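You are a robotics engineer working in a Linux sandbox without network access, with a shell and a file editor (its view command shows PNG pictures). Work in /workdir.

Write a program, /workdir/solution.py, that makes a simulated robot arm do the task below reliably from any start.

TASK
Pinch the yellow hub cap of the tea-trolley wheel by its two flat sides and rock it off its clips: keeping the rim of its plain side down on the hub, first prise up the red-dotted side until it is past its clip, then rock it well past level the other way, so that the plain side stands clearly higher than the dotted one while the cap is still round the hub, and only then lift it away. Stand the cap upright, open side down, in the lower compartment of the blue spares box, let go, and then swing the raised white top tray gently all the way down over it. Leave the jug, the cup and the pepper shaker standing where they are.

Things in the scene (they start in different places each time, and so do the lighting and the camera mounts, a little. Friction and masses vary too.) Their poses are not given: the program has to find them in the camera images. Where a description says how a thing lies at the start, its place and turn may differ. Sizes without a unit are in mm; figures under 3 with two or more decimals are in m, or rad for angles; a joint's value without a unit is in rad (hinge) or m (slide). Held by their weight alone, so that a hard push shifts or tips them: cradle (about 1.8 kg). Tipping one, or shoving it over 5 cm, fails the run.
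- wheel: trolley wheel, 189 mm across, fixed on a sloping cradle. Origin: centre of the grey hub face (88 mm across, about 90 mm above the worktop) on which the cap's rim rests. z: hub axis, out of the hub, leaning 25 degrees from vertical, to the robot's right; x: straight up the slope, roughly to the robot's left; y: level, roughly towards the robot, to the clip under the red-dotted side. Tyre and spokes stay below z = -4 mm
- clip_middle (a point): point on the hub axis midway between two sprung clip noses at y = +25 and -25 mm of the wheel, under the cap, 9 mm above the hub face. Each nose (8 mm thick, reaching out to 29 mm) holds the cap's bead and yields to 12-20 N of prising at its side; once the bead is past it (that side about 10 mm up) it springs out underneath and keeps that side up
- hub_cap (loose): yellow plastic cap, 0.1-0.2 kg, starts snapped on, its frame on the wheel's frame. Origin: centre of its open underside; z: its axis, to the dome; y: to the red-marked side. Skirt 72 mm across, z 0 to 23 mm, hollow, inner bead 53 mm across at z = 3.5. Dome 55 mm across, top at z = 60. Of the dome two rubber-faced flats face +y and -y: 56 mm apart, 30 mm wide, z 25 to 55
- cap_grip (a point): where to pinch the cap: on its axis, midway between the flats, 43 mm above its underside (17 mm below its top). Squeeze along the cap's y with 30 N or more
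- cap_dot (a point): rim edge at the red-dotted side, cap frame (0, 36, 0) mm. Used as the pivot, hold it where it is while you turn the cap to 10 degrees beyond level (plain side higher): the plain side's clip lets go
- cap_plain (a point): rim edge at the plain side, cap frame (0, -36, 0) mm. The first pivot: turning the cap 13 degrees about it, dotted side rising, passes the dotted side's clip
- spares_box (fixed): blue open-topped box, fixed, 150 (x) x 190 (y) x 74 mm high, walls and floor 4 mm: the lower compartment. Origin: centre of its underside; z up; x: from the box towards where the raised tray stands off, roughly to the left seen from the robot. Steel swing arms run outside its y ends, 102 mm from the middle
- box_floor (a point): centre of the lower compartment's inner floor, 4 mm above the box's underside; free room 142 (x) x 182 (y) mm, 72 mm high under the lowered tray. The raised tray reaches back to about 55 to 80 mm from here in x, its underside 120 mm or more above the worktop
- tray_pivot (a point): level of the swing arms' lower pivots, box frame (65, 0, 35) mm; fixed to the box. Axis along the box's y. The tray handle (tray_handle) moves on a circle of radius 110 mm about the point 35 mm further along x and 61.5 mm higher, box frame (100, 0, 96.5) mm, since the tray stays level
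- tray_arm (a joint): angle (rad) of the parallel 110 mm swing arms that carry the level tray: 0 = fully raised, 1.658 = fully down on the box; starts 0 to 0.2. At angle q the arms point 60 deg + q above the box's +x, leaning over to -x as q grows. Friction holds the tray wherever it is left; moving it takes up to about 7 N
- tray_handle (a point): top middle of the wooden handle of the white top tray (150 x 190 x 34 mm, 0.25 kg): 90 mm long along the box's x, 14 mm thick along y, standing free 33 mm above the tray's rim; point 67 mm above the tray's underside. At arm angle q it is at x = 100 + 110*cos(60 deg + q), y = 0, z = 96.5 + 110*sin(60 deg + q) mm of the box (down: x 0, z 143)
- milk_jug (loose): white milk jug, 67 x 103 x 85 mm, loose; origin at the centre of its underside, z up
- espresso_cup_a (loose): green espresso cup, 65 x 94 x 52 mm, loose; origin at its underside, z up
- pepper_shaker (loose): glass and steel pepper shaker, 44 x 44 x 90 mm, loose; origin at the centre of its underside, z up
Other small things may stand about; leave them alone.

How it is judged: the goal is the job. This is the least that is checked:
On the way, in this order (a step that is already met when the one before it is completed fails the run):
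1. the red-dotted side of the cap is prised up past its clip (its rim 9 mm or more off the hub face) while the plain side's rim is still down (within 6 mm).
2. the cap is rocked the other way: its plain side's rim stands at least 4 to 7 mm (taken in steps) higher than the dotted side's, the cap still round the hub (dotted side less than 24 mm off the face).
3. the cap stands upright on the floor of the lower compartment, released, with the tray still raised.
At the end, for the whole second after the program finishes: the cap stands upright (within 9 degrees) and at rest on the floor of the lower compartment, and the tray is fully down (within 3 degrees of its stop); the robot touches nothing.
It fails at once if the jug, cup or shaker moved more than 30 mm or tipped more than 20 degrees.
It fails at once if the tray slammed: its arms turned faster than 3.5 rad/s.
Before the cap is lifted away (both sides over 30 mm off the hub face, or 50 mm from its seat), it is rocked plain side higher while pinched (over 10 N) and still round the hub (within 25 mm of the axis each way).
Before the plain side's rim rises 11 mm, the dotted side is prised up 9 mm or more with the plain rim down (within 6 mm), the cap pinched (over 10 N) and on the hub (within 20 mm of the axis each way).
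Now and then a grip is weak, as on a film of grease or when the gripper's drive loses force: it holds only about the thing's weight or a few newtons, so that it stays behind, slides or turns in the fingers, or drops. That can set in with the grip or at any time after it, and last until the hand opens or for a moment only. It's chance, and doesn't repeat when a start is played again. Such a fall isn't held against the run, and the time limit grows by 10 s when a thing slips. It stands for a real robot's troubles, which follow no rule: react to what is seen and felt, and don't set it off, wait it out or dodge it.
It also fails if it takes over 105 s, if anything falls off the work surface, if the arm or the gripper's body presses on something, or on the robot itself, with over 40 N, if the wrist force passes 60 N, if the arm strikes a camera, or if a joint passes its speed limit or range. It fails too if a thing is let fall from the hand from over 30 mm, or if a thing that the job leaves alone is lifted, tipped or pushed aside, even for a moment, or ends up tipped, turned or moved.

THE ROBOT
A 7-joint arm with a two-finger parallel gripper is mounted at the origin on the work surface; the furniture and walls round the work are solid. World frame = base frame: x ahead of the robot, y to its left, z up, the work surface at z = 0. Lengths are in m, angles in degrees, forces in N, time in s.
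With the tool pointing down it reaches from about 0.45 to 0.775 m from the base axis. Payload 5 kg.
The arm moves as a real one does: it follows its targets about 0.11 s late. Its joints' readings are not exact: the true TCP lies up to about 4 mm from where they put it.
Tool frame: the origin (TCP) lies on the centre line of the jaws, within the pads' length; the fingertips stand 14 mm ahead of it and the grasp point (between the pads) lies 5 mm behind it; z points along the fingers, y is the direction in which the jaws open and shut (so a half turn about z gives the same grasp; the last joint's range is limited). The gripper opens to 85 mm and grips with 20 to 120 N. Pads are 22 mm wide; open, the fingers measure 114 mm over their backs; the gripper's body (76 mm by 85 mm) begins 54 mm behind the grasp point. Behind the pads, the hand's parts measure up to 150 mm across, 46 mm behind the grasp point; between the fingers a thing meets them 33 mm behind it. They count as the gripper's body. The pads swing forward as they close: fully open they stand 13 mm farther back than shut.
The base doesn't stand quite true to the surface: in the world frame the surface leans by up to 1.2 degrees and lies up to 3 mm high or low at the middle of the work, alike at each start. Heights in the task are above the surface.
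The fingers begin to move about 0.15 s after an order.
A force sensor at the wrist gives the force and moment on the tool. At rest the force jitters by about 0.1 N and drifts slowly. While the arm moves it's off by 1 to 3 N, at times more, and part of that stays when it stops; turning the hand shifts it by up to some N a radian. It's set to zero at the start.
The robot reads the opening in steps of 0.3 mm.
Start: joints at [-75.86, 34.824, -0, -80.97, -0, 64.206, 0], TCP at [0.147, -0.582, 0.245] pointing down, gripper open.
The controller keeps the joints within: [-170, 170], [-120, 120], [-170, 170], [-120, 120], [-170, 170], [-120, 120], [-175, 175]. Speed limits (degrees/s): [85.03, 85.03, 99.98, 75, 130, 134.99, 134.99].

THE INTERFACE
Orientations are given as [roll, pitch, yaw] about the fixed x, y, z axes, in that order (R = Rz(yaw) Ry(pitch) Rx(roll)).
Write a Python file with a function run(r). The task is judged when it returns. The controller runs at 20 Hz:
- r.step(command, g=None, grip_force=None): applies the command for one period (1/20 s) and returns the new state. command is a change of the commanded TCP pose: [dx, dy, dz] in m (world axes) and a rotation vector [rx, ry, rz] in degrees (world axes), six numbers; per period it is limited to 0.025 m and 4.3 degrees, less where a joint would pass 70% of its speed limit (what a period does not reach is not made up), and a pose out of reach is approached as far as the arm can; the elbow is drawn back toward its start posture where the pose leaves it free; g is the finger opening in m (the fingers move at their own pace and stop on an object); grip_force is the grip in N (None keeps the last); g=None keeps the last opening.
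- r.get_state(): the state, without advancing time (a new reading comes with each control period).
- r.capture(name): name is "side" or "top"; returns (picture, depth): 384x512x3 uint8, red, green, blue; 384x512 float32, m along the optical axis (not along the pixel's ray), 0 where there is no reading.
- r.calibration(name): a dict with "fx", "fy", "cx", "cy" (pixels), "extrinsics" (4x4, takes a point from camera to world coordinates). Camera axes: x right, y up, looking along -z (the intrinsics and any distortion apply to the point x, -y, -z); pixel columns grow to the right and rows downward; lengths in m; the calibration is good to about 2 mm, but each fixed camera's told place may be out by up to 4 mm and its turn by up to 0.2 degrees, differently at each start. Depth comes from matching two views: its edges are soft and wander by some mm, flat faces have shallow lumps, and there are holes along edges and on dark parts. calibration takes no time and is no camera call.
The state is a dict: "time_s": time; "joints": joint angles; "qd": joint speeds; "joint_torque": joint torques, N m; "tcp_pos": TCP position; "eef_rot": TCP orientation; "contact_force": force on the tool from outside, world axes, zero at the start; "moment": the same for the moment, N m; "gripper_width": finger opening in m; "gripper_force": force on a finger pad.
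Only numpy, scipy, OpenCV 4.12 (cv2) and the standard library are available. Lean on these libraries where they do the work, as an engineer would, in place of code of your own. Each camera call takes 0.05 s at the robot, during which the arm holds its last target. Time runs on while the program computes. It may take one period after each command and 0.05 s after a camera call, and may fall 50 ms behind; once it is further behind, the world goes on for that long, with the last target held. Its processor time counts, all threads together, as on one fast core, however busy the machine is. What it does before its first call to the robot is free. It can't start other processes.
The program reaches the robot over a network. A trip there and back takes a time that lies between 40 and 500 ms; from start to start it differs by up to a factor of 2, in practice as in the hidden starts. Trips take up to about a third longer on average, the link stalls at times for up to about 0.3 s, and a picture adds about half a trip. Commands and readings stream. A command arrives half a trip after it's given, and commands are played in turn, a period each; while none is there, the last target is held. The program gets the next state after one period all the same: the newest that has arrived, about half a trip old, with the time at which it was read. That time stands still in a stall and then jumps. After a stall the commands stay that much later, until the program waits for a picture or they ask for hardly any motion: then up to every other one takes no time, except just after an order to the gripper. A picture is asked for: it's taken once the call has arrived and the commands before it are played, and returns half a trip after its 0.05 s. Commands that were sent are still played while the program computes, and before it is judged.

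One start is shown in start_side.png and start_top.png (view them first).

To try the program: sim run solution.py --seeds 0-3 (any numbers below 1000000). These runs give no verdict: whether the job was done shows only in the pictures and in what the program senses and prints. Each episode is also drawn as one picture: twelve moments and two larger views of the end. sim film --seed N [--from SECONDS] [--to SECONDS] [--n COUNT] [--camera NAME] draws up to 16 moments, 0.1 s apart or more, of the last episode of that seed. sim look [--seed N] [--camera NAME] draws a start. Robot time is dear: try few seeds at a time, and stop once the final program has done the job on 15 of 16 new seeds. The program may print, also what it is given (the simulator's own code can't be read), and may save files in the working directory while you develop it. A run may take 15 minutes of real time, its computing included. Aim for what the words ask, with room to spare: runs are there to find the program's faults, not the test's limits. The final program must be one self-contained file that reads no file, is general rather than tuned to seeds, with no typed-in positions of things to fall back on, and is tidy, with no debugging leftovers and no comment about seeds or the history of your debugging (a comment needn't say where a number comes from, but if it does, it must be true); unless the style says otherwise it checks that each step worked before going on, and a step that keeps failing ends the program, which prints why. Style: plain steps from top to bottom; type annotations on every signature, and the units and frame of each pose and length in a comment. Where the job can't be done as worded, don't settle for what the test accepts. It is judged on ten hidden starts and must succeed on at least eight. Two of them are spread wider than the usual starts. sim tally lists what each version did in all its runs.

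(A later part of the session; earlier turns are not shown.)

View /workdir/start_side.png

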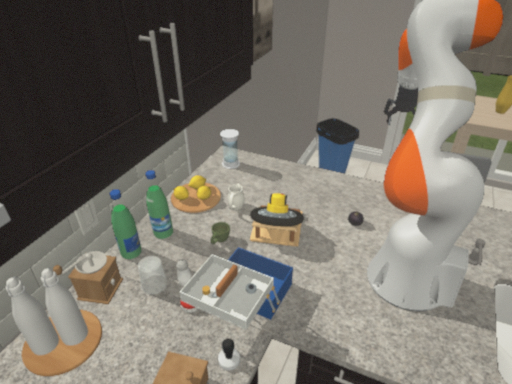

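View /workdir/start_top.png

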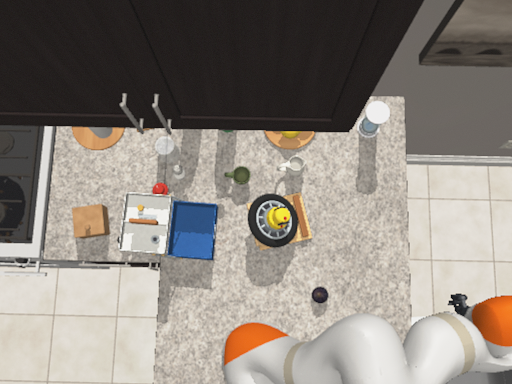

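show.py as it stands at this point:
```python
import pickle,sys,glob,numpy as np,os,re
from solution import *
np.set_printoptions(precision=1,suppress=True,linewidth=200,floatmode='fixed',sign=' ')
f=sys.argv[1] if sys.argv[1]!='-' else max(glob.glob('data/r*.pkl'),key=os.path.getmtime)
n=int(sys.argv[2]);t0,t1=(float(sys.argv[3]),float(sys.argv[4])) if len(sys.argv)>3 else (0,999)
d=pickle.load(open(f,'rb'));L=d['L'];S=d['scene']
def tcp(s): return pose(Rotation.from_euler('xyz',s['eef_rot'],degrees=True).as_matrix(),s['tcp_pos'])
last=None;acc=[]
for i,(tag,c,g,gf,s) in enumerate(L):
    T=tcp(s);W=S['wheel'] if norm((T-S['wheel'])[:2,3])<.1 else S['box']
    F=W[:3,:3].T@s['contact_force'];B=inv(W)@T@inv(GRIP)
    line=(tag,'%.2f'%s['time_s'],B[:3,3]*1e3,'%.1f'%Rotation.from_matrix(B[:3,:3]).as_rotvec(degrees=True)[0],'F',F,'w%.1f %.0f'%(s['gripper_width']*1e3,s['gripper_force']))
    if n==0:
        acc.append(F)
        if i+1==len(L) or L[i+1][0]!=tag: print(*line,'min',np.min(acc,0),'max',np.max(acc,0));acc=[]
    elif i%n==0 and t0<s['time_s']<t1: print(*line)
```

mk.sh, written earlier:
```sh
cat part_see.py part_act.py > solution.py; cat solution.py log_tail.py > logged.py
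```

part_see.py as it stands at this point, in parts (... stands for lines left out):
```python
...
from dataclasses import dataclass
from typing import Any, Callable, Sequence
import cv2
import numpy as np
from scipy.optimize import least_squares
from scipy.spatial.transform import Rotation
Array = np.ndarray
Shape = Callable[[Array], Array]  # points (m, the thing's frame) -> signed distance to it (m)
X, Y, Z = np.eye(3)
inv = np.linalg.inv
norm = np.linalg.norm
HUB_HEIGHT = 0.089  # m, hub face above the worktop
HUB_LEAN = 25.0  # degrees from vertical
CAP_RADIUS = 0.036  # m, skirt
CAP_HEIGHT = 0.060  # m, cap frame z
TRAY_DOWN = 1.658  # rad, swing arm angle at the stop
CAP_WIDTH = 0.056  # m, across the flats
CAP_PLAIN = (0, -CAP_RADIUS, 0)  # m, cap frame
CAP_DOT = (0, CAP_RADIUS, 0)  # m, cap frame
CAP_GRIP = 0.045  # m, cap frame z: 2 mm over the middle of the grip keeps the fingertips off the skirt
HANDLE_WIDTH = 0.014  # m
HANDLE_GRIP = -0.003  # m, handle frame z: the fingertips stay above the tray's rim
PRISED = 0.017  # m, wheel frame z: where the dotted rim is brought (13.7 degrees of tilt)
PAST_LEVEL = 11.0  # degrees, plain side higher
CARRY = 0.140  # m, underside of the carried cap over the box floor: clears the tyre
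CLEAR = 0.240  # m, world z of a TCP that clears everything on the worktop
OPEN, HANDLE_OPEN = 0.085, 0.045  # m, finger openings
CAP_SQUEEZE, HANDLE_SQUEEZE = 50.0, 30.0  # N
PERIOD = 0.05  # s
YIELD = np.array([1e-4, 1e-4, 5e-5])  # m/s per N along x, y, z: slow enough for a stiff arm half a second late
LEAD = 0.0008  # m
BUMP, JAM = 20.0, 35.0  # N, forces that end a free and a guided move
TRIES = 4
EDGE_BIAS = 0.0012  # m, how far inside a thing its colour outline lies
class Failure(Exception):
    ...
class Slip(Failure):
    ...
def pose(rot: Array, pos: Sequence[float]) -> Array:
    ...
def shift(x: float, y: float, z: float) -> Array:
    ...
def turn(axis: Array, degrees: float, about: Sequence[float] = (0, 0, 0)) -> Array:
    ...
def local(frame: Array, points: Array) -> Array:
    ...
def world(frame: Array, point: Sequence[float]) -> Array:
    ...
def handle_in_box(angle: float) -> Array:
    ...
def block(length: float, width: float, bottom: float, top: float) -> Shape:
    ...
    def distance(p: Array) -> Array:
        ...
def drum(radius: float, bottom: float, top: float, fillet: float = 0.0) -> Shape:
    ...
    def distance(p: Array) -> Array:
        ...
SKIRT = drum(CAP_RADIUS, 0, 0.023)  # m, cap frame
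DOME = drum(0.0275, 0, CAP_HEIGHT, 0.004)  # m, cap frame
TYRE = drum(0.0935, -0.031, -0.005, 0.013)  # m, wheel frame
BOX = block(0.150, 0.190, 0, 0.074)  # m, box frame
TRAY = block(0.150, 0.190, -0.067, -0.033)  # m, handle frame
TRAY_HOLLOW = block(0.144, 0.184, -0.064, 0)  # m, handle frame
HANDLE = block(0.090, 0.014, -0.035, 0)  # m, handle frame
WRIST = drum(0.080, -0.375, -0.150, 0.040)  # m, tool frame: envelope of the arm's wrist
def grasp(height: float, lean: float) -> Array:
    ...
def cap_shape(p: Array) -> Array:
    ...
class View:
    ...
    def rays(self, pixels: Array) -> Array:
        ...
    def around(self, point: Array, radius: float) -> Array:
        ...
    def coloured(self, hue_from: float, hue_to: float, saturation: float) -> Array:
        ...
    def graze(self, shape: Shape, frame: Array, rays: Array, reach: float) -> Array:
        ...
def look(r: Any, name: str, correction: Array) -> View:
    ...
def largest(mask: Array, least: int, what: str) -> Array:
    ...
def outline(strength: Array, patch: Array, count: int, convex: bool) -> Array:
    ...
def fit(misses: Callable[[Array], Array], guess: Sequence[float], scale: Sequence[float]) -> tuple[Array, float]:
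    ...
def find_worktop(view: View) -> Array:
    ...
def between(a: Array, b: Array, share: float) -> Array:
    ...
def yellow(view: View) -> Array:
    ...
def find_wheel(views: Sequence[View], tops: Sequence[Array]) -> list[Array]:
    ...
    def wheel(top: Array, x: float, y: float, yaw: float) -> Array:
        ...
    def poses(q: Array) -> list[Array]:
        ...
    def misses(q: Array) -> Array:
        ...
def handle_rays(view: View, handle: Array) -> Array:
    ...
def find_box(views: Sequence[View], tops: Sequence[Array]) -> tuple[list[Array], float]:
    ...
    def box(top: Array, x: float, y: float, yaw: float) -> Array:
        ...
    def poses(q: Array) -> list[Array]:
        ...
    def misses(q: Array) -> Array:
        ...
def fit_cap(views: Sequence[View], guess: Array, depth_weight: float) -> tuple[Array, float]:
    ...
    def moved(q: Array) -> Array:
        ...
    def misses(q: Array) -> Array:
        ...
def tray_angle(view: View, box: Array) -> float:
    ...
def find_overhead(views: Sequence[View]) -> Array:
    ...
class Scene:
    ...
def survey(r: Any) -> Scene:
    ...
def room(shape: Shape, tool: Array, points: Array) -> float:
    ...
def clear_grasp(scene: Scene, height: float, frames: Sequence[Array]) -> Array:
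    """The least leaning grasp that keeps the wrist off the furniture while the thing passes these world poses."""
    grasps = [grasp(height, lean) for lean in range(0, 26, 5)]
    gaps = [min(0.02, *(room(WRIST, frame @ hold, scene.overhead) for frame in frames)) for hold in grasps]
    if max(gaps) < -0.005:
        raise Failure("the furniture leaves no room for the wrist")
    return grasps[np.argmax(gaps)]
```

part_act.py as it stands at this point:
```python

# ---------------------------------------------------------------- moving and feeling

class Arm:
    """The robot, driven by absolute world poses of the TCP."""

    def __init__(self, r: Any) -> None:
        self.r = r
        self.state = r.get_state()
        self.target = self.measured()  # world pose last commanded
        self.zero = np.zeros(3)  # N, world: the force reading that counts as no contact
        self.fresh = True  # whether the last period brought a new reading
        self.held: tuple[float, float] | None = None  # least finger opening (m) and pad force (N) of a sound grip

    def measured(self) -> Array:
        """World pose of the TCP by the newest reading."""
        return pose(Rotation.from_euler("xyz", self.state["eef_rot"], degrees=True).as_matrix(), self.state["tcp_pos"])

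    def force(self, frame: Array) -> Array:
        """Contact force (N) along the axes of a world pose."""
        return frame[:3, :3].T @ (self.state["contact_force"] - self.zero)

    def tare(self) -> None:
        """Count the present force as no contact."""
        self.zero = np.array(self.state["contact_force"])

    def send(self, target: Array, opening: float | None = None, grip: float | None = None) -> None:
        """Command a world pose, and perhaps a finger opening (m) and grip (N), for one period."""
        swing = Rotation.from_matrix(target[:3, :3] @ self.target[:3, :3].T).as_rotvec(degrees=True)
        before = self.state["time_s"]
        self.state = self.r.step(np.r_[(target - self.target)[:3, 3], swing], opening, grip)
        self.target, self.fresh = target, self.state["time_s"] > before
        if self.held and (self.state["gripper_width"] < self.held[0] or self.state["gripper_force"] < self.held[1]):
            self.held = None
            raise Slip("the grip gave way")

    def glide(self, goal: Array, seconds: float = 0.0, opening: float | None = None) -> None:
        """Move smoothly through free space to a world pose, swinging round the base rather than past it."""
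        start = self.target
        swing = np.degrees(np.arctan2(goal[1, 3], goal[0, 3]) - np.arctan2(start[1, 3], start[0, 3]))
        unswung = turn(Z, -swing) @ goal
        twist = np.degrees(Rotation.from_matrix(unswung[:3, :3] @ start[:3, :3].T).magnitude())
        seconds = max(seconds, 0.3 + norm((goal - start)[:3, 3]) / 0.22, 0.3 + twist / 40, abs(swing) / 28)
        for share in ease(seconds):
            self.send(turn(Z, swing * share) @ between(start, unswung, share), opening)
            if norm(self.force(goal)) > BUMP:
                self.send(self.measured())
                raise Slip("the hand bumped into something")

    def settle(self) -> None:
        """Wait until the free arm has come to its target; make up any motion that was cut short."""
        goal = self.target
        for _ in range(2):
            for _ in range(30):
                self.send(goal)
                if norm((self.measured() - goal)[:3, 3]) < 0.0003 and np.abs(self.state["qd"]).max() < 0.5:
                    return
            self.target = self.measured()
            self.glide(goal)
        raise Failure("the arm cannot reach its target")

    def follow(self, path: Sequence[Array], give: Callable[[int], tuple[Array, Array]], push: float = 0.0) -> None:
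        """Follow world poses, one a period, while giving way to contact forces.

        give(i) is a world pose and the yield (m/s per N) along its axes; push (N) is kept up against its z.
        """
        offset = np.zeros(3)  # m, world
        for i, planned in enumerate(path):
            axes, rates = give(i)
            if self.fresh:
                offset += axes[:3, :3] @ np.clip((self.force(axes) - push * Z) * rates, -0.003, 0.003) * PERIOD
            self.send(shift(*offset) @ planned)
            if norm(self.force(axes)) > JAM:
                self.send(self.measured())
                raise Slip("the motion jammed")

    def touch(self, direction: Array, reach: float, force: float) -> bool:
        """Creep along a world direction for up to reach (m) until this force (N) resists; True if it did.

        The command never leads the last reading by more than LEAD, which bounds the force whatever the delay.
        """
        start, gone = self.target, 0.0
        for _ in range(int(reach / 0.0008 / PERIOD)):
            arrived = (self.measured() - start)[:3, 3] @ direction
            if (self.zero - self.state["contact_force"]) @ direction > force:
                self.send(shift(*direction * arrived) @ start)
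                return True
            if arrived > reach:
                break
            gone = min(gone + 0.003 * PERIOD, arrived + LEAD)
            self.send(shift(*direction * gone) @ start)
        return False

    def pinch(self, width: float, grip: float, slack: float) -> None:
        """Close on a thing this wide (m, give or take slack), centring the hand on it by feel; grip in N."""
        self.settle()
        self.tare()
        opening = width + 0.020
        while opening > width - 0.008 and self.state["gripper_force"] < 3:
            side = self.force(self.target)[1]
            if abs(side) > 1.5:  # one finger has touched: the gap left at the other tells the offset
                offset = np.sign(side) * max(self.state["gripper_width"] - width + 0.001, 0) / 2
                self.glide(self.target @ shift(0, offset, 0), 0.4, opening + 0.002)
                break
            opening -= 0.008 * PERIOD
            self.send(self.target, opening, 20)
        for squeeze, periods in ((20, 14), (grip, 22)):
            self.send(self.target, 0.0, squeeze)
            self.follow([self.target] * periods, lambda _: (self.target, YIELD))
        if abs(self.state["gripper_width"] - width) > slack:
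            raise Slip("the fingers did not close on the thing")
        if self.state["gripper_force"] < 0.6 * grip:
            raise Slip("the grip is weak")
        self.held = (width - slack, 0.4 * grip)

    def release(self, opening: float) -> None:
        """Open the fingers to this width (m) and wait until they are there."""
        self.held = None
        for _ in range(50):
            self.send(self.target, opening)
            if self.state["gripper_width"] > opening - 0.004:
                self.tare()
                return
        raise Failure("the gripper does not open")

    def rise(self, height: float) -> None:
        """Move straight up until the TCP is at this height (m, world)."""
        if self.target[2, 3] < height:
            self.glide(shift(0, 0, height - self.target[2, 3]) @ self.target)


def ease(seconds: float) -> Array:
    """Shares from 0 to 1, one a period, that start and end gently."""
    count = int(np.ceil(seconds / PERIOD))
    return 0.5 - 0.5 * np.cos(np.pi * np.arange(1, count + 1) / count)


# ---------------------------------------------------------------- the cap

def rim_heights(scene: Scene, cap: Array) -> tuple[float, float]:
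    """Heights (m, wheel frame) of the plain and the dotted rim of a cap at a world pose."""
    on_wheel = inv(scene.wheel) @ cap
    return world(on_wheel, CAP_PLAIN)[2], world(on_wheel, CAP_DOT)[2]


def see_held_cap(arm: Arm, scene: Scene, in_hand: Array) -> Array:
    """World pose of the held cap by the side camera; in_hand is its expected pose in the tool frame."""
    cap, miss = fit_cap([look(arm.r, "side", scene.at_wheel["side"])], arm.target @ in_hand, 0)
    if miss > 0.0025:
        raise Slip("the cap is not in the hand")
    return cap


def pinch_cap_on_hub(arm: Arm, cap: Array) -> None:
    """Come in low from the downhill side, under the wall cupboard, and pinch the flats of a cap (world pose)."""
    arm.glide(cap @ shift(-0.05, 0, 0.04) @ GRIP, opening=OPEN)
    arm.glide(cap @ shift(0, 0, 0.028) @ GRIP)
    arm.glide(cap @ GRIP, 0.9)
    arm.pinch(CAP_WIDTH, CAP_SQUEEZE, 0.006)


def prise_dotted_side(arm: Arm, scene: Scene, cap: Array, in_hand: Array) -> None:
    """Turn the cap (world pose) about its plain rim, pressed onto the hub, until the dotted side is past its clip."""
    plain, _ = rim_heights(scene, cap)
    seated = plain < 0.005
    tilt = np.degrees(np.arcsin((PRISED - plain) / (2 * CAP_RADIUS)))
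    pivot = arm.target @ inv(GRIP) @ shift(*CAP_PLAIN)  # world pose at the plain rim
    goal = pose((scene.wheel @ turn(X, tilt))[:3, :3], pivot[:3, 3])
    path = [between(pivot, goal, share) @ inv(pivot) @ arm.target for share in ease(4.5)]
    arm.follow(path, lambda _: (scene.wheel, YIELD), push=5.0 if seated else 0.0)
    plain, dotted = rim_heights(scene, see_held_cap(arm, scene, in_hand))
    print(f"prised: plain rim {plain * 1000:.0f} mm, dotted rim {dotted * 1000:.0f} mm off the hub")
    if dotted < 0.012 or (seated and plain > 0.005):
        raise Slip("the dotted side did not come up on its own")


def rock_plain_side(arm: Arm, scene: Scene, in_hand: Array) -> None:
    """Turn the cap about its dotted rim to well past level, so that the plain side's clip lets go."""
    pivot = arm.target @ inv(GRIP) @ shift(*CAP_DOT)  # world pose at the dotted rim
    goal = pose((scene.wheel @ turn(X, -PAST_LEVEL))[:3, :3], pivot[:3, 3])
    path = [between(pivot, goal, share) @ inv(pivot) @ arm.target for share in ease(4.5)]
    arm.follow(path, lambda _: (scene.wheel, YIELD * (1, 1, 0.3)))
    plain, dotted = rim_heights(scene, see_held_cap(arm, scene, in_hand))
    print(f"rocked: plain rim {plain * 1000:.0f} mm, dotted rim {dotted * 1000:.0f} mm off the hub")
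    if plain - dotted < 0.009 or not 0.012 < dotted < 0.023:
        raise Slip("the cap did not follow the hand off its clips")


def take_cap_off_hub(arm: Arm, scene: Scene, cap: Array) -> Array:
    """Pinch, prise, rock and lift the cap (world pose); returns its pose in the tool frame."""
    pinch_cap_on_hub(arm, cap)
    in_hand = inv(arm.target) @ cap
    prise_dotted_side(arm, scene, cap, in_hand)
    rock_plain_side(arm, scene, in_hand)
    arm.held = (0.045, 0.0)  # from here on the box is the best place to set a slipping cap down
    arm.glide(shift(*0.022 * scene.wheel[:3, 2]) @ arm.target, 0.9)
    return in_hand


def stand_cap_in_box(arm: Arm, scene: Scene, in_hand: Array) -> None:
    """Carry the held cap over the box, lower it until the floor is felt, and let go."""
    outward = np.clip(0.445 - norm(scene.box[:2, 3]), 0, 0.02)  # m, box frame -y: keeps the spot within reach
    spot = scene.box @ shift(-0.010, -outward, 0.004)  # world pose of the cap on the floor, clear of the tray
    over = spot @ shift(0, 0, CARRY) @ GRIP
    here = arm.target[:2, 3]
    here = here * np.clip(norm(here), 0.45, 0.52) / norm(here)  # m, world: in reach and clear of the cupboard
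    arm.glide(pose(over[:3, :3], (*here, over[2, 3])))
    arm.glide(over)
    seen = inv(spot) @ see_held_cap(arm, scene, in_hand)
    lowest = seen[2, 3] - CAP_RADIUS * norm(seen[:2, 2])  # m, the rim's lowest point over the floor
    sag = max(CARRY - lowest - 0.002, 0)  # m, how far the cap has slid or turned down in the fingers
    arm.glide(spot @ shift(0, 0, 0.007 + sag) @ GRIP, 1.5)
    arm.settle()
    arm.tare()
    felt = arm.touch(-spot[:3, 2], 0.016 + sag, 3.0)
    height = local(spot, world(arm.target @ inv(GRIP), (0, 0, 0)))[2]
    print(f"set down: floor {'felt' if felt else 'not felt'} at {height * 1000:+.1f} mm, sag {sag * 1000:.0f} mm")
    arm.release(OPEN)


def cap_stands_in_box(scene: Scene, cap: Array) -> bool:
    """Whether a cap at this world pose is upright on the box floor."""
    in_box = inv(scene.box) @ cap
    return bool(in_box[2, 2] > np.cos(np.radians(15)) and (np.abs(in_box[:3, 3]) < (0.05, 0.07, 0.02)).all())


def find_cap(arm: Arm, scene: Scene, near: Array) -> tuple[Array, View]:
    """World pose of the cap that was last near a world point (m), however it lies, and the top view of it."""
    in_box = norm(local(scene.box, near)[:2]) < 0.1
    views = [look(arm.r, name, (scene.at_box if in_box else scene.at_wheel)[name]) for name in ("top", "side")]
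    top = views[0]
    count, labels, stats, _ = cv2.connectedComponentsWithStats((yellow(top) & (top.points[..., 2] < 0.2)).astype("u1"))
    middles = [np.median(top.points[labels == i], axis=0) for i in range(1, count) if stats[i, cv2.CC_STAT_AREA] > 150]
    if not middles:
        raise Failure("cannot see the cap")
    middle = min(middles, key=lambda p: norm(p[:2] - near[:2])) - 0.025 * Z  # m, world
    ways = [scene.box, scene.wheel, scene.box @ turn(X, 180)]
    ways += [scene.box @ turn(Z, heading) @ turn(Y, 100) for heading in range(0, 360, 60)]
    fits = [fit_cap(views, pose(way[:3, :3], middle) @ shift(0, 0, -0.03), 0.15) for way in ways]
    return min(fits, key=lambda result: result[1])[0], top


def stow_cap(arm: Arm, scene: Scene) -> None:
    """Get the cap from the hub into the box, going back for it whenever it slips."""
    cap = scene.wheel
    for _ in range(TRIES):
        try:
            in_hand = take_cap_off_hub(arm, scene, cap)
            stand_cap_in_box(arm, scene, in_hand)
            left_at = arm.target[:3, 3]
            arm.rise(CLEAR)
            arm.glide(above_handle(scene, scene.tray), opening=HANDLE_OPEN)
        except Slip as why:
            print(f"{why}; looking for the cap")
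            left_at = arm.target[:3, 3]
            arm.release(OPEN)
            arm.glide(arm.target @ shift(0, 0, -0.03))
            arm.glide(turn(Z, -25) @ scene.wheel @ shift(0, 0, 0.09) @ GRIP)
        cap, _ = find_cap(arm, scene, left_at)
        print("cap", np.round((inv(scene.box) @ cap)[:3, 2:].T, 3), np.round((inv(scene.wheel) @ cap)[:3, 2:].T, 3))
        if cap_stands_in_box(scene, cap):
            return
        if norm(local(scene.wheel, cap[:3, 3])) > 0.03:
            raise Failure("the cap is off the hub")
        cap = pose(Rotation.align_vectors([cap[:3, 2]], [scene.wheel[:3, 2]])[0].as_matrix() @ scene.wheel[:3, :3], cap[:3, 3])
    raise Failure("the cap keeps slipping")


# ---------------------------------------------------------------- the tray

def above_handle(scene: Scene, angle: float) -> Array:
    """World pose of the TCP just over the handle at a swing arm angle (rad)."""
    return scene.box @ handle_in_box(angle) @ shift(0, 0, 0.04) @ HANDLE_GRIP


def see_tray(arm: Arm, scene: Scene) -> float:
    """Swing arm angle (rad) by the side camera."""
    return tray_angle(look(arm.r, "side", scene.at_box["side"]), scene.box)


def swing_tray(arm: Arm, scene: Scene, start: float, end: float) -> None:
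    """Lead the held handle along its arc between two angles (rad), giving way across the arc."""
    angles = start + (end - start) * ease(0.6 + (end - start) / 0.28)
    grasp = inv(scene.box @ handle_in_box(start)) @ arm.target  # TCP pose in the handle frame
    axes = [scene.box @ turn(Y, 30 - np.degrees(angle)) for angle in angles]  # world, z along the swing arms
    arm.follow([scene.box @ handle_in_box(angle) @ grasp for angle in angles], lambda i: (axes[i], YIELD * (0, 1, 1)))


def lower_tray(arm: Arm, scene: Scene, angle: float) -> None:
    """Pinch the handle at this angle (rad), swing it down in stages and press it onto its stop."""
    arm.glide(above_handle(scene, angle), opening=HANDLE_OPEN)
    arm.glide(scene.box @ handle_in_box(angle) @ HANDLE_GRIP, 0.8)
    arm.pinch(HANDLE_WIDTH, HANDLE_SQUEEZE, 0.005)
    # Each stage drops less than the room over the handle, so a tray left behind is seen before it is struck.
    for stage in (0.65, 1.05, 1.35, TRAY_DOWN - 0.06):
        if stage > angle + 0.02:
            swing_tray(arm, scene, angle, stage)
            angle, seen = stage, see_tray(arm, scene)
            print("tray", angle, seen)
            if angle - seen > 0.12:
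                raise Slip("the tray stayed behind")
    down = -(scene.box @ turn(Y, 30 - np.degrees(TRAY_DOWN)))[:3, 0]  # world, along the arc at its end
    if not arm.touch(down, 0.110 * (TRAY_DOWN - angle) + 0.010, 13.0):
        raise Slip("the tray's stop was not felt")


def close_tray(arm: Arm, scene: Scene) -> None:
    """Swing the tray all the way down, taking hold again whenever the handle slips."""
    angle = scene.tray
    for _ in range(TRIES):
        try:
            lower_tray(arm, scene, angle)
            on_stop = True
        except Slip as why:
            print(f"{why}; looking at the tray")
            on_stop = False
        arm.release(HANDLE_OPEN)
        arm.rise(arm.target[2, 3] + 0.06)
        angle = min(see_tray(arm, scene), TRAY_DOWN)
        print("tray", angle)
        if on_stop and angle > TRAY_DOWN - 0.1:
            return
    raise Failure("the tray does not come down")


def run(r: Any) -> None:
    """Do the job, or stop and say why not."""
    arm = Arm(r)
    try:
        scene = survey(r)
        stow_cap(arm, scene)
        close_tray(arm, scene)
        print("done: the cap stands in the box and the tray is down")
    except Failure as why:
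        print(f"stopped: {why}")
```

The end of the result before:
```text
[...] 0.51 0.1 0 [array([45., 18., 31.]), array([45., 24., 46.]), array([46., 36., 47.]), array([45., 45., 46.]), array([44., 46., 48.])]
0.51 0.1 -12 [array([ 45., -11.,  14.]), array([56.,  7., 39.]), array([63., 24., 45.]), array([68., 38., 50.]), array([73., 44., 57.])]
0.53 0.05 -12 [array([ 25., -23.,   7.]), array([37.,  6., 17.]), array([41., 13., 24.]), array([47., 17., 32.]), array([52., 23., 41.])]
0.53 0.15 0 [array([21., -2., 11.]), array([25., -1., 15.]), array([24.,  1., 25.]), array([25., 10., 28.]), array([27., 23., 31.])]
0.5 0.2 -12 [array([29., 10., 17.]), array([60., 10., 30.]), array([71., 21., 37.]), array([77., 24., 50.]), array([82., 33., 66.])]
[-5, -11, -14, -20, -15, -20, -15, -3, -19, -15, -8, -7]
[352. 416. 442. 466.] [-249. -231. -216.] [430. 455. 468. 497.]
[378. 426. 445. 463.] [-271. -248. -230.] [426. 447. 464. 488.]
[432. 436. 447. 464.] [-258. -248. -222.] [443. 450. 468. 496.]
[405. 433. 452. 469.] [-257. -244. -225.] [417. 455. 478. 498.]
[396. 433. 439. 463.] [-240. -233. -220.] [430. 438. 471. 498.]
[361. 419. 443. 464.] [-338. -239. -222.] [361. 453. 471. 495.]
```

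```bash
cd /workdir; python3 - <<'E'
s=open('part_see.py').read()
s=s.replace("min(0.02, *(room","min(0.015, *(room").replace("max(gaps) < -0.005","max(gaps) < -0.015")
open('part_see.py','w').write(s)
s=open('part_act.py').read()
a=s.index('# ---------------------------------------------------------------- the cap')
s=s[:a]+'''# ---------------------------------------------------------------- the cap

@dataclass
class Hold:
    """How the cap sits in the hand."""
    grasp: Array  # TCP pose in the cap frame, as the arm has it
    seen: Array  # cap pose in the tool frame, as the cameras have it


def rim_heights(scene: Scene, cap: Array) -> tuple[float, float]:
    """Heights (m, wheel frame) of the plain and the dotted rim of a cap at a world pose."""
    on_wheel = inv(scene.wheel) @ cap
    return world(on_wheel, CAP_PLAIN)[2], world(on_wheel, CAP_DOT)[2]


def see_held_cap(arm: Arm, scene: Scene, hold: Hold) -> Array:
    """World pose of the held cap by the side camera."""
    cap, miss = fit_cap([look(arm.r, "side", scene.at_wheel["side"])], arm.target @ hold.seen, 0)
    if miss > 0.0025:
        raise Slip("the cap is not in the hand")
    return cap


def pinch_cap_on_hub(arm: Arm, scene: Scene, cap: Array) -> Hold:
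    """Come in low from the downhill side and pinch the flats of the cap (world pose)."""
    beside, above = cap @ shift(-0.05, 0, 0.035), cap @ shift(0, 0, 0.026)
    grip = clear_grasp(scene, CAP_GRIP, [beside, above, scene.wheel @ turn(X, 14, CAP_PLAIN)])
    arm.glide(beside @ grip, opening=OPEN)
    arm.glide(above @ grip)
    arm.glide(cap @ grip, 0.8)
    arm.pinch(CAP_WIDTH, CAP_SQUEEZE, 0.006)
    return Hold(grip, inv(arm.target) @ cap)


def rocking(arm: Arm, scene: Scene, hold: Hold, rim: Sequence[float], tilt: float) -> list[Array]:
    """World TCP poses that turn the cap about a rim point (m, cap frame) to a tilt about the wheel's x."""
    pivot = arm.target @ inv(hold.grasp) @ shift(*rim)
    goal = pose((scene.wheel @ turn(X, tilt))[:3, :3], pivot[:3, 3])
    return [between(pivot, goal, share) @ inv(pivot) @ arm.target for share in ease(4.5)]


def prise_dotted_side(arm: Arm, scene: Scene, hold: Hold) -> None:
    """Turn the cap about its plain rim, pressed onto the hub, until the dotted side is past its clip."""
    plain, _ = rim_heights(scene, arm.target @ hold.seen)
    seated = plain < 0.005
    tilt = np.degrees(np.arcsin((PRISED - plain) / (2 * CAP_RADIUS)))
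    arm.follow(rocking(arm, scene, hold, CAP_PLAIN, tilt), lambda _: (scene.wheel, YIELD), 5.0 if seated else 0.0)
    plain, dotted = rim_heights(scene, see_held_cap(arm, scene, hold))
    print(f"prised: plain rim {plain * 1000:.0f} mm, dotted rim {dotted * 1000:.0f} mm off the hub")
    if dotted < 0.012 or (seated and plain > 0.005):
        raise Slip("the dotted side did not come up on its own")


def rock_plain_side(arm: Arm, scene: Scene, hold: Hold) -> None:
    """Turn the cap about its dotted rim to well past level, so that the plain side's clip lets go."""
    arm.follow(rocking(arm, scene, hold, CAP_DOT, -PAST_LEVEL), lambda _: (scene.wheel, YIELD * (1, 1, 0.3)))
    plain, dotted = rim_heights(scene, see_held_cap(arm, scene, hold))
    print(f"rocked: plain rim {plain * 1000:.0f} mm, dotted rim {dotted * 1000:.0f} mm off the hub")
    if plain - dotted < 0.009 or not 0.012 < dotted < 0.023:
        raise Slip("the cap did not follow the hand off its clips")


def take_cap_off_hub(arm: Arm, scene: Scene, cap: Array) -> Hold:
    """Pinch, prise, rock and lift the cap (world pose)."""
    hold = pinch_cap_on_hub(arm, scene, cap)
    prise_dotted_side(arm, scene, hold)
    rock_plain_side(arm, scene, hold)
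    arm.held = (0.045, 0.0)  # from here on the box is the best place to set a slipping cap down
    arm.glide(shift(*0.022 * scene.wheel[:3, 2]) @ arm.target, 0.9)
    return hold


def stand_cap_in_box(arm: Arm, scene: Scene, hold: Hold) -> None:
    """Carry the held cap over the box, lower it until the floor is felt, and let go."""
    lean = np.degrees(np.arccos(-hold.grasp[2, 2]))
    cramped = np.clip((0.46 - norm(scene.box[:2, 3])) / 0.04, 0, 1)  # near the base the wrist must keep outward
    spot = scene.box @ shift(-0.010, -0.02 * cramped, 0.004) @ turn(Z, lean * cramped)  # world pose, clear of the tray
    over = spot @ shift(0, 0, CARRY) @ hold.grasp
    here = arm.target[:2, 3]
    here = here * np.clip(norm(here), 0.45, 0.50) / norm(here)  # m, world: in reach and clear of the cupboard
    arm.glide(pose(over[:3, :3], (*here, over[2, 3])))
    arm.glide(over)
    seen = inv(spot) @ see_held_cap(arm, scene, hold)
    lowest = seen[2, 3] - CAP_RADIUS * norm(seen[:2, 2])  # m, the rim's lowest point over the floor
    sag = max(CARRY - lowest - 0.002, 0)  # m, how far the cap has slid or turned down in the fingers
    arm.glide(shift(0, 0, 0.007 + sag - CARRY) @ over, 1.5)
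    arm.settle()
    arm.tare()
    felt = arm.touch(-Z, 0.016 + sag, 3.0)
    height = arm.target[2, 3] - over[2, 3] + CARRY
    print(f"set down: floor {'felt' if felt else 'not felt'} at {height * 1000:+.1f} mm, sag {(CARRY-lowest) * 1000:.1f} mm lean {lean:.0f}")
    arm.release(OPEN)


def cap_stands_in_box(scene: Scene, cap: Array) -> bool:
    """Whether a cap at this world pose is upright on the box floor."""
    in_box = inv(scene.box) @ cap
    return bool(in_box[2, 2] > np.cos(np.radians(15)) and (np.abs(in_box[:3, 3]) < (0.05, 0.07, 0.02)).all())


def find_cap(arm: Arm, scene: Scene, near: Array) -> tuple[Array, View]:
    """World pose of the cap that was last near a world point (m), however it lies, and the top view of it."""
    in_box = norm(local(scene.box, near)[:2]) < 0.1
    views = [look(arm.r, name, (scene.at_box if in_box else scene.at_wheel)[name]) for name in ("top", "side")]
    top = views[0]
    count, labels, stats, _ = cv2.connectedComponentsWithStats((yellow(top) & (top.points[..., 2] < 0.2)).astype("u1"))
    middles = [np.median(top.points[labels == i], axis=0) for i in range(1, count) if stats[i, cv2.CC_STAT_AREA] > 150]
    if not middles:
        raise Failure("cannot see the cap")
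    middle = min(middles, key=lambda p: norm(p[:2] - near[:2])) - 0.025 * Z  # m, world
    ways = [scene.box, scene.wheel, scene.box @ turn(X, 180)]
    ways += [scene.box @ turn(Z, heading) @ turn(Y, 100) for heading in range(0, 360, 60)]
    fits = [fit_cap(views, pose(way[:3, :3], middle) @ shift(0, 0, -0.03), 0.15) for way in ways]
    return min(fits, key=lambda result: result[1])[0], top


def stow_cap(arm: Arm, scene: Scene) -> None:
    """Get the cap from the hub into the box, going back for it whenever it slips."""
    cap = scene.wheel
    for _ in range(TRIES):
        try:
            hold = take_cap_off_hub(arm, scene, cap)
            stand_cap_in_box(arm, scene, hold)
            left_at = arm.target[:3, 3]
            arm.rise(CLEAR)
            arm.glide(handle_poses(scene, scene.tray)[0], opening=HANDLE_OPEN)
        except Slip as why:
            print(f"{why}; looking for the cap")
            left_at = arm.target[:3, 3]
            arm.release(OPEN)
            arm.glide(arm.target @ shift(0, 0, -0.03))
            arm.glide(turn(Z, -25) @ scene.wheel @ shift(0, 0, 0.09) @ grasp(CAP_GRIP, 0))
        cap, _ = find_cap(arm, scene, left_at)
        print("cap", np.round((inv(scene.box) @ cap)[:3, 2:].T, 3).ravel(), np.round((inv(scene.wheel) @ cap)[:3, 2:].T, 3).ravel())
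        if cap_stands_in_box(scene, cap):
            return
        if norm(local(scene.wheel, cap[:3, 3])) > 0.03:
            raise Failure("the cap is off the hub")
        cap = pose(Rotation.align_vectors([cap[:3, 2]], [scene.wheel[:3, 2]])[0].as_matrix() @ scene.wheel[:3, :3], cap[:3, 3])
    raise Failure("the cap keeps slipping")


# ---------------------------------------------------------------- the tray

def handle_poses(scene: Scene, angle: float) -> tuple[Array, Array]:
    """World poses of the TCP just over and on the handle at a swing arm angle (rad)."""
    handle = scene.box @ handle_in_box(angle)
    above = handle @ shift(0, 0, 0.036)
    grip = clear_grasp(scene, HANDLE_GRIP, [above, scene.box @ handle_in_box(max(angle, 0.6))])
    return above @ grip, handle @ grip


'''+s[s.index('def see_tray'):]
s=s.replace('''    arm.glide(above_handle(scene, angle), opening=HANDLE_OPEN)
    arm.glide(scene.box @ handle_in_box(angle) @ HANDLE_GRIP, 0.8)
''','''    above, on = handle_poses(scene, angle)
    arm.glide(above, opening=HANDLE_OPEN)
    arm.glide(on, 0.8)
''').replace("    grasp = inv(scene.box @ handle_in_box(start))","    grip = inv(scene.box @ handle_in_box(start))").replace("handle_in_box(angle) @ grasp for","handle_in_box(angle) @ grip for").replace("arm.target[2, 3] + 0.06)","arm.target[2, 3] + 0.04)")
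open('part_act.py','w').write(s)
E
sed -i 's/inv(GRIP)/inv(grasp(CAP_GRIP,0))/' show.py; sh mk.sh; sim run logged.py --seeds 3; python3 show.py - 0
```

```text
seed 3: ran (56.43 s, 1.22 s of it while the program computed)
  peaks (forces smoothed over 0.04 s; joint_speed as a share of its limit): {'wrist_N': 20.88, 'joint_speed': 0.53}
  printed:
    the grip is weak; looking for the cap
    cap [-0.411 -0.004  0.912 -0.271 -0.136  0.09 ] [ 0.013  0.011  1.    -0.    -0.001  0.001]
    prised: plain rim 2 mm, dotted rim 16 mm off the hub
    rocked: plain rim 31 mm, dotted rim 15 mm off the hub
    set down: floor felt at +1.7 mm, sag -2.6 mm lean 15
    cap [-0.072  0.028  0.997 -0.017 -0.015  0.001] [ 0.357  0.03   0.934  0.196  0.111 -0.188]
    stopped: the arm cannot reach its target
    data/r231764.pkl
seed 3 drawn, picture: /workdir/pics/film_9_3.png
1 run
pinch_cap_/glide 5.64 [11.7 -0.0 22.9] -0.0 F [-0.3 -0.1  0.5] w85.0 0 min [-1.6 -1.4 -1.5] max [ 0.8  1.5  1.4]
pinch/settle 6.19 [ 11.6   0.1   4.5] 0.0 F [-0.0 -0.1  0.1] w85.0 0 min [-0.3 -0.3 -0.4] max [ 0.3  0.3  0.6]
pinch_cap_/pinch 9.40 [ 11.6   0.0   4.6] -0.0 F [-0.1  1.2  4.5] w55.7 20 min [-0.3 -0.1  0.0] max [ 0.0  1.2  4.5]
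pinch/follow 10.08 [ 11.6   0.0   4.4] -0.0 F [-0.2 -0.2 -0.3] w56.0 5 min [-0.4 -0.2 -0.3] max [-0.1  1.2  4.7]
pinch_cap_/pinch 10.14 [ 11.7   0.0   4.4] 0.0 F [-0.1 -0.2 -0.3] w56.0 5 min [-0.1 -0.2 -0.3] max [-0.1 -0.2 -0.3]
pinch/follow 11.22 [ 11.6   0.0   4.5] -0.0 F [-0.1 -0.1 -0.1] w56.0 5 min [-0.2 -0.4 -0.4] max [ 0.1 -0.1  0.1]
stow_cap/release 12.00 [ 11.7   0.0   4.4] 0.0 F [-0.0 -0.1  0.2] w82.1 0 min [-0.2 -0.2  0.1] max [ 0.2  0.1  0.3]
stow_cap/glide 13.93 [-461.1  -68.8  158.6] -4.4 F [-0.7  0.9  0.2] w85.0 0 min [-2.3 -1.6 -2.0] max [ 0.6  1.0  1.1]
pinch_cap_/glide 18.57 [11.7 -1.2 23.6] -0.6 F [ 0.0 -0.4  0.5] w85.0 0 min [-1.7 -1.2 -2.0] max [ 1.1  1.7  1.3]
pinch/settle 19.07 [11.5 -1.3  5.2] -0.6 F [-0.2 -0.1 -0.1] w85.0 0 min [-0.3 -0.4 -0.4] max [ 0.3  0.2  0.1]
pinch_cap_/pinch 22.07 [11.5 -1.2  5.1] -0.6 F [-0.2  1.5  1.6] w56.5 1 min [-0.3 -0.2  0.0] max [-0.1  1.5  1.6]
pinch/glide 22.45 [11.5 -1.2  5.2] -0.6 F [-0.4  2.8  6.2] w55.7 20 min [-0.4  2.1  2.6] max [-0.2  2.9  6.4]
pinch_cap_/pinch 22.50 [11.4 -1.2  5.2] -0.6 F [-0.4  2.6  6.0] w55.7 20 min [-0.4  2.6  6.0] max [-0.4  2.6  6.0]
pinch/follow 23.21 [11.5 -0.7  5.3] -0.6 F [-0.1 -1.2  3.8] w55.7 20 min [-0.3 -1.7  3.8] max [-0.1  2.5  6.1]
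pinch_cap_/pinch 23.25 [11.5 -0.7  5.3] -0.6 F [-0.1 -1.1  3.4] w55.7 20 min [-0.1 -1.1  3.4] max [-0.1 -1.1  3.4]
pinch/follow 24.37 [11.5 -0.7  5.5] -0.6 F [-0.6 -0.0  2.8] w54.8 52 min [-0.7 -1.2  1.5] max [-0.1  0.2  5.1]
prise_dott/follow 28.87 [11.8 -2.4 13.1] 12.1 F [ 1.1 -2.3  3.3] w54.8 53 min [-0.8 -3.2 -1.6] max [ 1.7  3.0  6.3]
rock_plain/follow 34.02 [11.7 -1.6 27.4] -10.2 F [-0.8 -0.1 -0.8] w54.8 54 min [-1.3 -4.8 -5.5] max [ 1.0  0.4  4.1]
take_cap_o/glide 35.58 [11.7 -1.4 37.1] -10.9 F [-0.2  0.2 -1.1] w54.8 54 min [-0.9 -0.2 -1.8] max [-0.2  0.2 -1.1]
stand_cap_/glide 40.43 [  0.2 -11.6  49.6] 1.3 F [ 0.0  0.1 -2.1] w54.8 54 min [-2.3 -1.6 -3.1] max [ 1.3  0.9  0.1]
stand_cap_/settle 40.98 [ -0.3 -11.7  15.5] 1.3 F [-0.0 -0.1 -1.5] w54.8 54 min [-0.5 -0.4 -2.2] max [ 0.2  1.2 -1.5]
stand_cap_/touch 45.14 [ -0.2 -11.8  10.0] 1.3 F [ 0.9  0.8  3.7] w54.8 54 min [-0.2 -0.1 -1.7] max [ 0.9  0.8  3.7]
stand_cap_/release 45.95 [ -0.3 -11.8  10.1] 1.3 F [ 0.1 -0.1 -0.1] w81.2 0 min [-0.3 -0.1 -0.1] max [  1.4   5.1  20.3]
rise/glide 47.12 [  1.1 -11.5 116.8] 1.3 F [-0.4 -0.1 -0.9] w85.0 0 min [-0.7 -0.5 -1.8] max [ 0.6  0.6  0.0]
stow_cap/glide 48.22 [ 77.5 -12.1 189.5] 1.2 F [ 0.1 -0.2  0.5] w45.1 0 min [-1.9 -1.7 -0.7] max [ 1.0  0.6  1.4]
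lower_tray/glide 51.02 [148.4  -0.0 172.3] -0.0 F [-0.1 -0.2  0.3] w45.1 0 min [-0.3 -0.3 -0.1] max [ 0.1  0.4  0.4]
pinch/settle 52.52 [ 148.4    0.0  147.3] 0.0 F [-0.0 -0.0 -0.0] w45.1 0 min [-0.5 -0.4 -0.7] max [ 0.1  0.7  0.7]
settle/glide 52.88 [ 148.4    0.1  147.2] 0.0 F [-0.1 -0.2 -0.1] w45.1 0 min [-0.1 -0.2 -0.1] max [ 0.1  0.1  0.0]
pinch/settle 54.38 [148.4  -0.0 147.3] 0.0 F [-0.1 -0.1 -0.1] w45.1 0 min [-0.1 -0.2 -0.2] max [ 0.0  0.1  0.1]
settle/glide 54.72 [ 148.4    0.0  147.2] 0.0 F [-0.0 -0.2 -0.1] w45.1 0 min [-0.1 -0.2 -0.1] max [ 0.0  0.1 -0.0]
```

```bash
cd /workdir; python3 - <<'E'
import pickle,numpy as np
np.set_printoptions(precision=2,suppress=True,linewidth=200)
d=pickle.load(open('data/r231764.pkl','rb'))
for t,c,g,f,s in d['L'][-100::10]: print(t,s['time_s'],s['tcp_pos']*1e3,s['joints'],s['qd'])
E
```

View /workdir/pics/film_9_3.png

```text
stow_cap/glide 48.125 [411.02 226.17 235.86] [  13.08   19.5    11.88 -107.65    7.29   51.5   103.33] [ 44.04  10.62  -6.1   16.15 -27.47   2.56  67.72]
lower_tray/glide 50.2667 [395.52 322.18 229.71] [ 32.6   25.3    7.93 -99.15  -3.2   55.54 130.99] [-0.02  0.01 -0.03 -0.03  0.02  0.07 -0.02]
lower_tray/glide 50.7667 [395.57 322.14 229.14] [ 33.35  25.3    6.95 -99.18  -2.71  55.45 130.59] [ 1.86  0.95 -2.33 -0.75  1.01 -1.99 -0.82]
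pinch/settle 51.2333 [395.41 322.43 204.74] [  34.26   27.26    5.85 -100.36   -2.45   52.27  130.37] [ 1.89  5.33 -2.24 -2.88  0.4  -8.19 -0.38]
pinch/settle 51.775 [395.38 322.6  193.68] [  35.05   28.19    4.86 -100.83   -2.01   50.83  130.01] [ 1.24 -0.05 -1.56  0.05  0.92 -0.06 -0.81]
pinch/settle 52.2667 [395.37 322.57 193.69] [  35.59   28.16    4.16 -100.83   -1.58   50.82  129.66] [ 1.03  0.03 -1.33 -0.02  0.76 -0.06 -0.66]
settle/glide 52.7583 [395.31 322.6  193.67] [  36.04   28.15    3.57 -100.83   -1.22   50.82  129.37] [ 0.88 -0.06 -1.11  0.01  0.65 -0.   -0.56]
pinch/settle 53.2667 [395.37 322.62 193.68] [  36.44   28.14    3.06 -100.83   -0.91   50.81  129.11] [ 0.73 -0.03 -0.91  0.    0.58 -0.09 -0.42]
pinch/settle 53.7667 [395.4  322.59 193.7 ] [  36.77   28.13    2.63 -100.83   -0.65   50.81  128.91] [ 0.61  0.02 -0.78  0.06  0.46 -0.05 -0.37]
pinch/settle 54.25 [395.4  322.59 193.7 ] [  37.03   28.13    2.28 -100.83   -0.44   50.81  128.74] [ 0.51 -0.02 -0.69 -0.01  0.44  0.01 -0.33]
```

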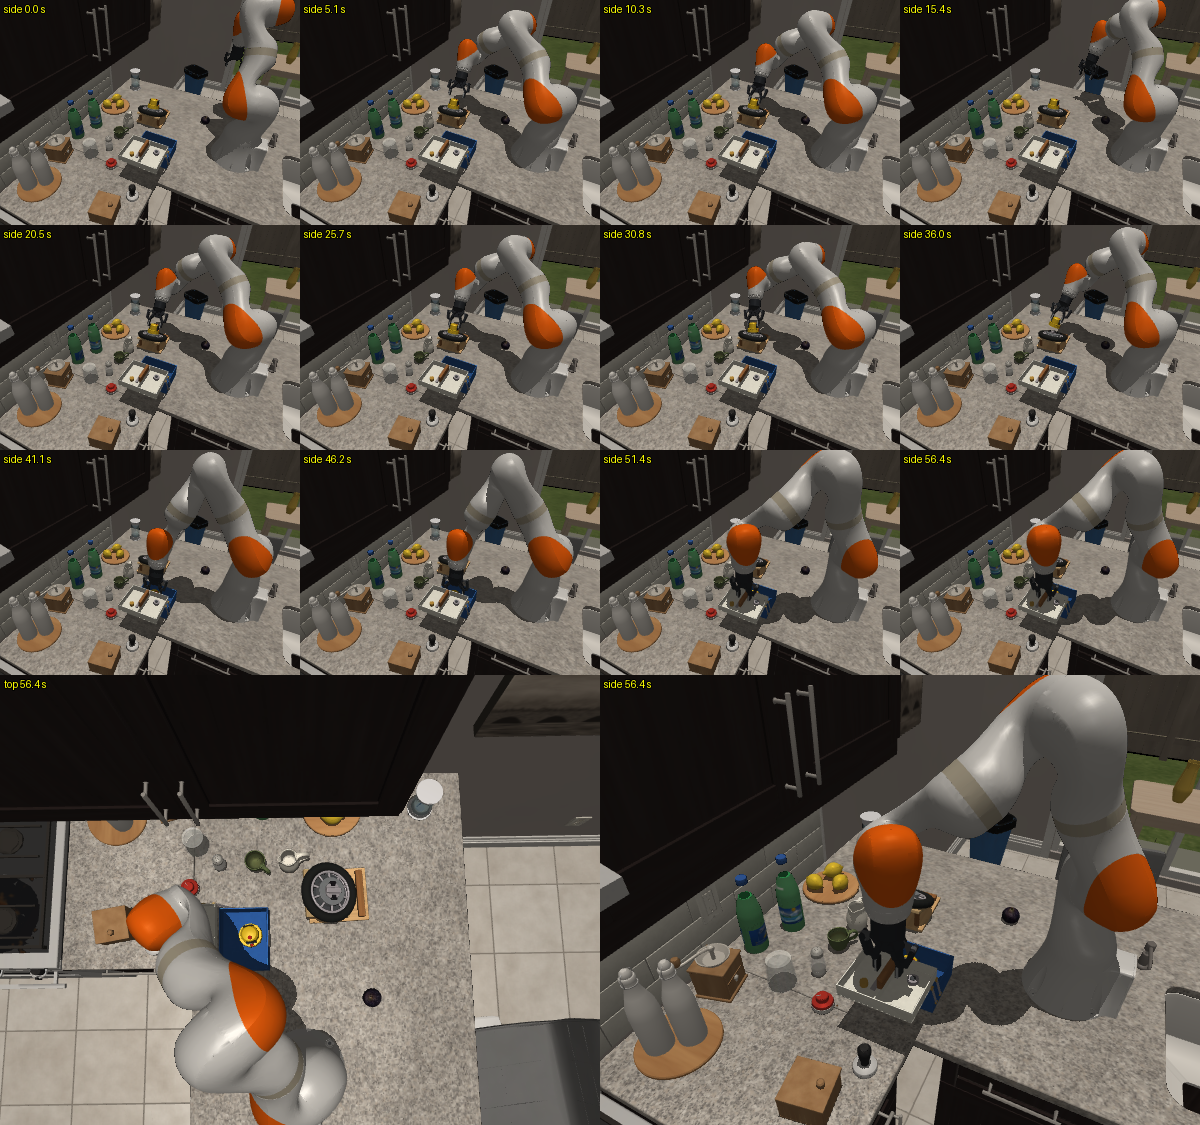

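```bash
cd /workdir; python3 - <<'E'
s=open('part_act.py').read()
s=s.replace('''                if norm((self.measured() - goal)[:3, 3]) < 0.0003 and np.abs(self.state["qd"]).max() < 0.5:
                    return
''','''                error = self.measured() - goal
                if norm(error[:3, 3]) < 0.0002 and norm(error[:3, :3]) < 0.005:
                    return
''')
open('part_act.py','w').write(s)
E
sh mk.sh; sim run logged.py --seeds 0-1; for f in data/r229383.pkl data/r231613.pkl; do python3 show.py $f 0; done
```

```text
seed 0: ran (37.68 s, 0.59 s of it while the program computed)
  peaks (forces smoothed over 0.04 s; joint_speed as a share of its limit): {'wrist_N': 34.02, 'joint_speed': 0.4}
  printed:
    prised: plain rim 3 mm, dotted rim 17 mm off the hub
    rocked: plain rim 30 mm, dotted rim 16 mm off the hub
    set down: floor felt at -2.7 mm, sag 0.4 mm lean 0
    cap [-0.058 -0.032 -0.998 -0.017  0.003  0.062] [-0.47  -0.039 -0.882  0.405  0.223 -0.219]
    stopped: the cap is off the hub
    data/r229383.pkl
seed 1: ran (36.92 s, 0.77 s of it while the program computed)
  peaks (forces smoothed over 0.04 s; joint_speed as a share of its limit): {'wrist_N': 23.86, 'joint_speed': 0.5}
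  printed:
    prised: plain rim 0 mm, dotted rim 14 mm off the hub
    rocked: plain rim 32 mm, dotted rim 14 mm off the hub
    set down: floor felt at -2.7 mm, sag 0.7 mm lean 15
    cap [-0.334  0.063  0.94  -0.011  0.002  0.001] [ 0.124  0.157  0.98   0.166 -0.032 -0.174]
    stopped: the cap is off the hub
    data/r231613.pkl
seed 0 drawn, picture: /workdir/pics/film_11_0.png
seed 1 drawn, picture: /workdir/pics/film_11_1.png
2 run
pinch_cap_/glide 4.48 [  0.0   0.0  10.0] 0.0 F [ 0.2 -1.4  0.6] w85.0 0 min [-1.7 -2.7 -0.7] max [ 1.8  1.7  2.0]
pinch/settle 4.83 [ 0.0  0.1  0.1] 0.0 F [ 0.1 -1.4  0.7] w85.0 0 min [-0.2 -1.6  0.5] max [ 0.5 -1.4  0.9]
pinch_cap_/pinch 7.63 [-0.0 -0.1  0.1] -0.0 F [ 0.3 -3.8  4.3] w56.5 2 min [ 0.0 -3.8  0.9] max [ 0.4 -1.3  4.3]
pinch/glide 8.03 [-0.1 -0.1  0.3] -0.0 F [  1.2   1.4  10.2] w55.7 20 min [ 0.5 -1.3  6.9] max [  1.3   1.4  10.2]
pinch_cap_/pinch 8.07 [-0.1 -0.1  0.3] -0.0 F [  1.3   1.7  10.2] w55.7 20 min [  1.3   1.7  10.2] max [  1.3   1.7  10.2]
pinch/follow 8.78 [-0.0 -0.6  0.3] -0.0 F [-0.1 -0.1  5.3] w55.7 20 min [-0.1 -0.1  5.3] max [  1.2   3.0  11.3]
pinch_cap_/pinch 8.82 [-0.1 -0.6  0.4] -0.0 F [-0.3 -0.3  4.7] w55.7 20 min [-0.3 -0.3  4.7] max [-0.3 -0.3  4.7]
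pinch/follow 9.93 [-0.1 -0.6  0.5] -0.0 F [-0.2 -2.0  2.3] w55.1 52 min [-0.5 -2.0  2.3] max [ 0.1 -0.5  6.1]
prise_dott/follow 14.42 [ 0.7 -0.4  8.9] 13.4 F [ 1.9 -0.4  6.0] w55.1 53 min [-0.2 -2.0  1.9] max [ 3.0  4.6  9.9]
rock_plain/follow 19.36 [ 0.7 -1.1 23.9] -10.5 F [-0.7 -1.4 -0.4] w55.1 54 min [-0.9 -6.2 -5.1] max [ 1.9 -0.6  5.8]
take_cap_o/glide 20.71 [ 0.7 -1.0 39.5] -11.0 F [-0.6 -1.7 -0.3] w55.1 54 min [-0.7 -2.0 -0.6] max [-0.2 -1.3  0.1]
stand_cap_/glide 26.53 [-11.7  -1.3  27.4] 0.0 F [ 0.2 -1.3 -2.3] w55.1 54 min [-1.7 -3.0 -2.3] max [ 2.7  0.6  0.7]
stand_cap_/settle 26.92 [-12.0  -1.4  11.1] 0.0 F [-0.2 -1.1 -1.4] w55.1 54 min [-0.6 -1.3 -2.2] max [ 0.3 -0.5 -1.4]
stand_cap_/touch 32.33 [-12.1  -1.6   1.3] 0.0 F [-2.4  0.4  8.5] w55.1 55 min [-2.4 -1.3 -1.5] max [ 0.1  0.4  8.5]
stand_cap_/release 32.92 [-12.0  -1.6   1.3] 0.0 F [-0.2 -1.1  0.2] w81.5 0 min [-6.1 -1.3 -0.8] max [-0.2  5.5 33.5]
rise/glide 34.18 [ -9.5   0.0 164.9] -0.0 F [-0.8 -0.8  0.3] w85.0 0 min [-1.0 -3.2 -1.1] max [ 0.8 -0.6  1.8]
stow_cap/glide 35.17 [ 95.8  -4.2 191.3] 0.0 F [-0.2 -1.6  0.4] w45.1 0 min [-1.8 -2.7 -1.3] max [ 0.4 -0.4  1.6]
pinch_cap_/glide 5.41 [11.7 -0.1 15.2] -0.0 F [-1.3  0.2 -1.5] w85.0 0 min [-2.4 -1.6 -3.2] max [ 1.0  1.5  1.9]
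pinch/settle 5.76 [ 11.7   0.0   4.6] 0.0 F [-0.8 -0.0 -1.4] w85.0 0 min [-1.1 -0.5 -1.6] max [-0.7  0.1 -0.9]
pinch_cap_/pinch 8.71 [ 11.6   0.0   4.5] 0.0 F [-1.0  1.8  3.0] w56.0 12 min [-1.1 -0.2 -1.2] max [-0.8  1.8  3.0]
pinch/follow 9.41 [ 11.6   0.1   4.6] -0.0 F [-1.3  0.6  1.7] w55.7 21 min [-1.4  0.6  1.7] max [-1.0  2.1  4.3]
pinch_cap_/pinch 9.44 [ 11.6   0.1   4.6] -0.0 F [-1.4  0.6  1.3] w55.7 21 min [-1.4  0.6  1.3] max [-1.4  0.6  1.3]
pinch/follow 10.56 [ 11.6   0.1   4.8] -0.0 F [-1.4 -0.3  0.3] w55.1 52 min [-1.5 -0.4  0.2] max [-1.1  0.4  3.7]
prise_dott/follow 15.06 [12.0 -1.4 12.9] 13.3 F [ 0.3 -1.0  3.7] w55.1 53 min [-1.6 -2.2 -1.6] max [ 1.0  4.4  5.2]
rock_plain/follow 20.06 [11.8 -0.4 27.9] -10.6 F [-1.5  0.3 -2.5] w55.1 54 min [-2.2 -4.8 -6.7] max [ 0.3  0.3  3.8]
take_cap_o/glide 21.42 [11.8 -0.4 43.2] -10.9 F [-1.5 -0.1 -2.2] w55.1 54 min [-1.9 -0.2 -3.0] max [-1.5  0.4 -2.2]
stand_cap_/glide 25.93 [-0.3 -0.6 33.3] 0.0 F [-0.3  0.1 -2.3] w55.1 54 min [-2.7 -0.8 -3.3] max [ 1.5  1.3 -0.8]
stand_cap_/settle 26.34 [-0.6 -0.7 15.5] 0.0 F [-0.3  0.1 -2.2] w55.1 54 min [-0.8 -0.4 -3.1] max [-0.3  0.6 -2.1]
stand_cap_/touch 31.45 [-0.7 -0.8  5.7] 0.0 F [-1.7  1.1  6.1] w55.1 55 min [-1.7 -0.0 -2.4] max [-0.3  1.1  6.1]
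stand_cap_/release 32.10 [-0.7 -0.8  5.7] 0.0 F [-0.5  0.4 -0.5] w85.0 0 min [-5.4  0.3 -0.5] max [-0.5  3.7 24.7]
rise/glide 33.29 [  1.8  -0.2 158.6] -0.0 F [-0.6 -0.5  0.8] w85.0 0 min [-1.7 -0.5 -2.4] max [ 0.6  1.7  1.6]
stow_cap/glide 34.35 [111.9  -4.4 186.1] 0.4 F [-0.2  0.2 -0.6] w45.1 0 min [-2.9 -0.3 -1.0] max [ 0.2  1.1  1.0]
```

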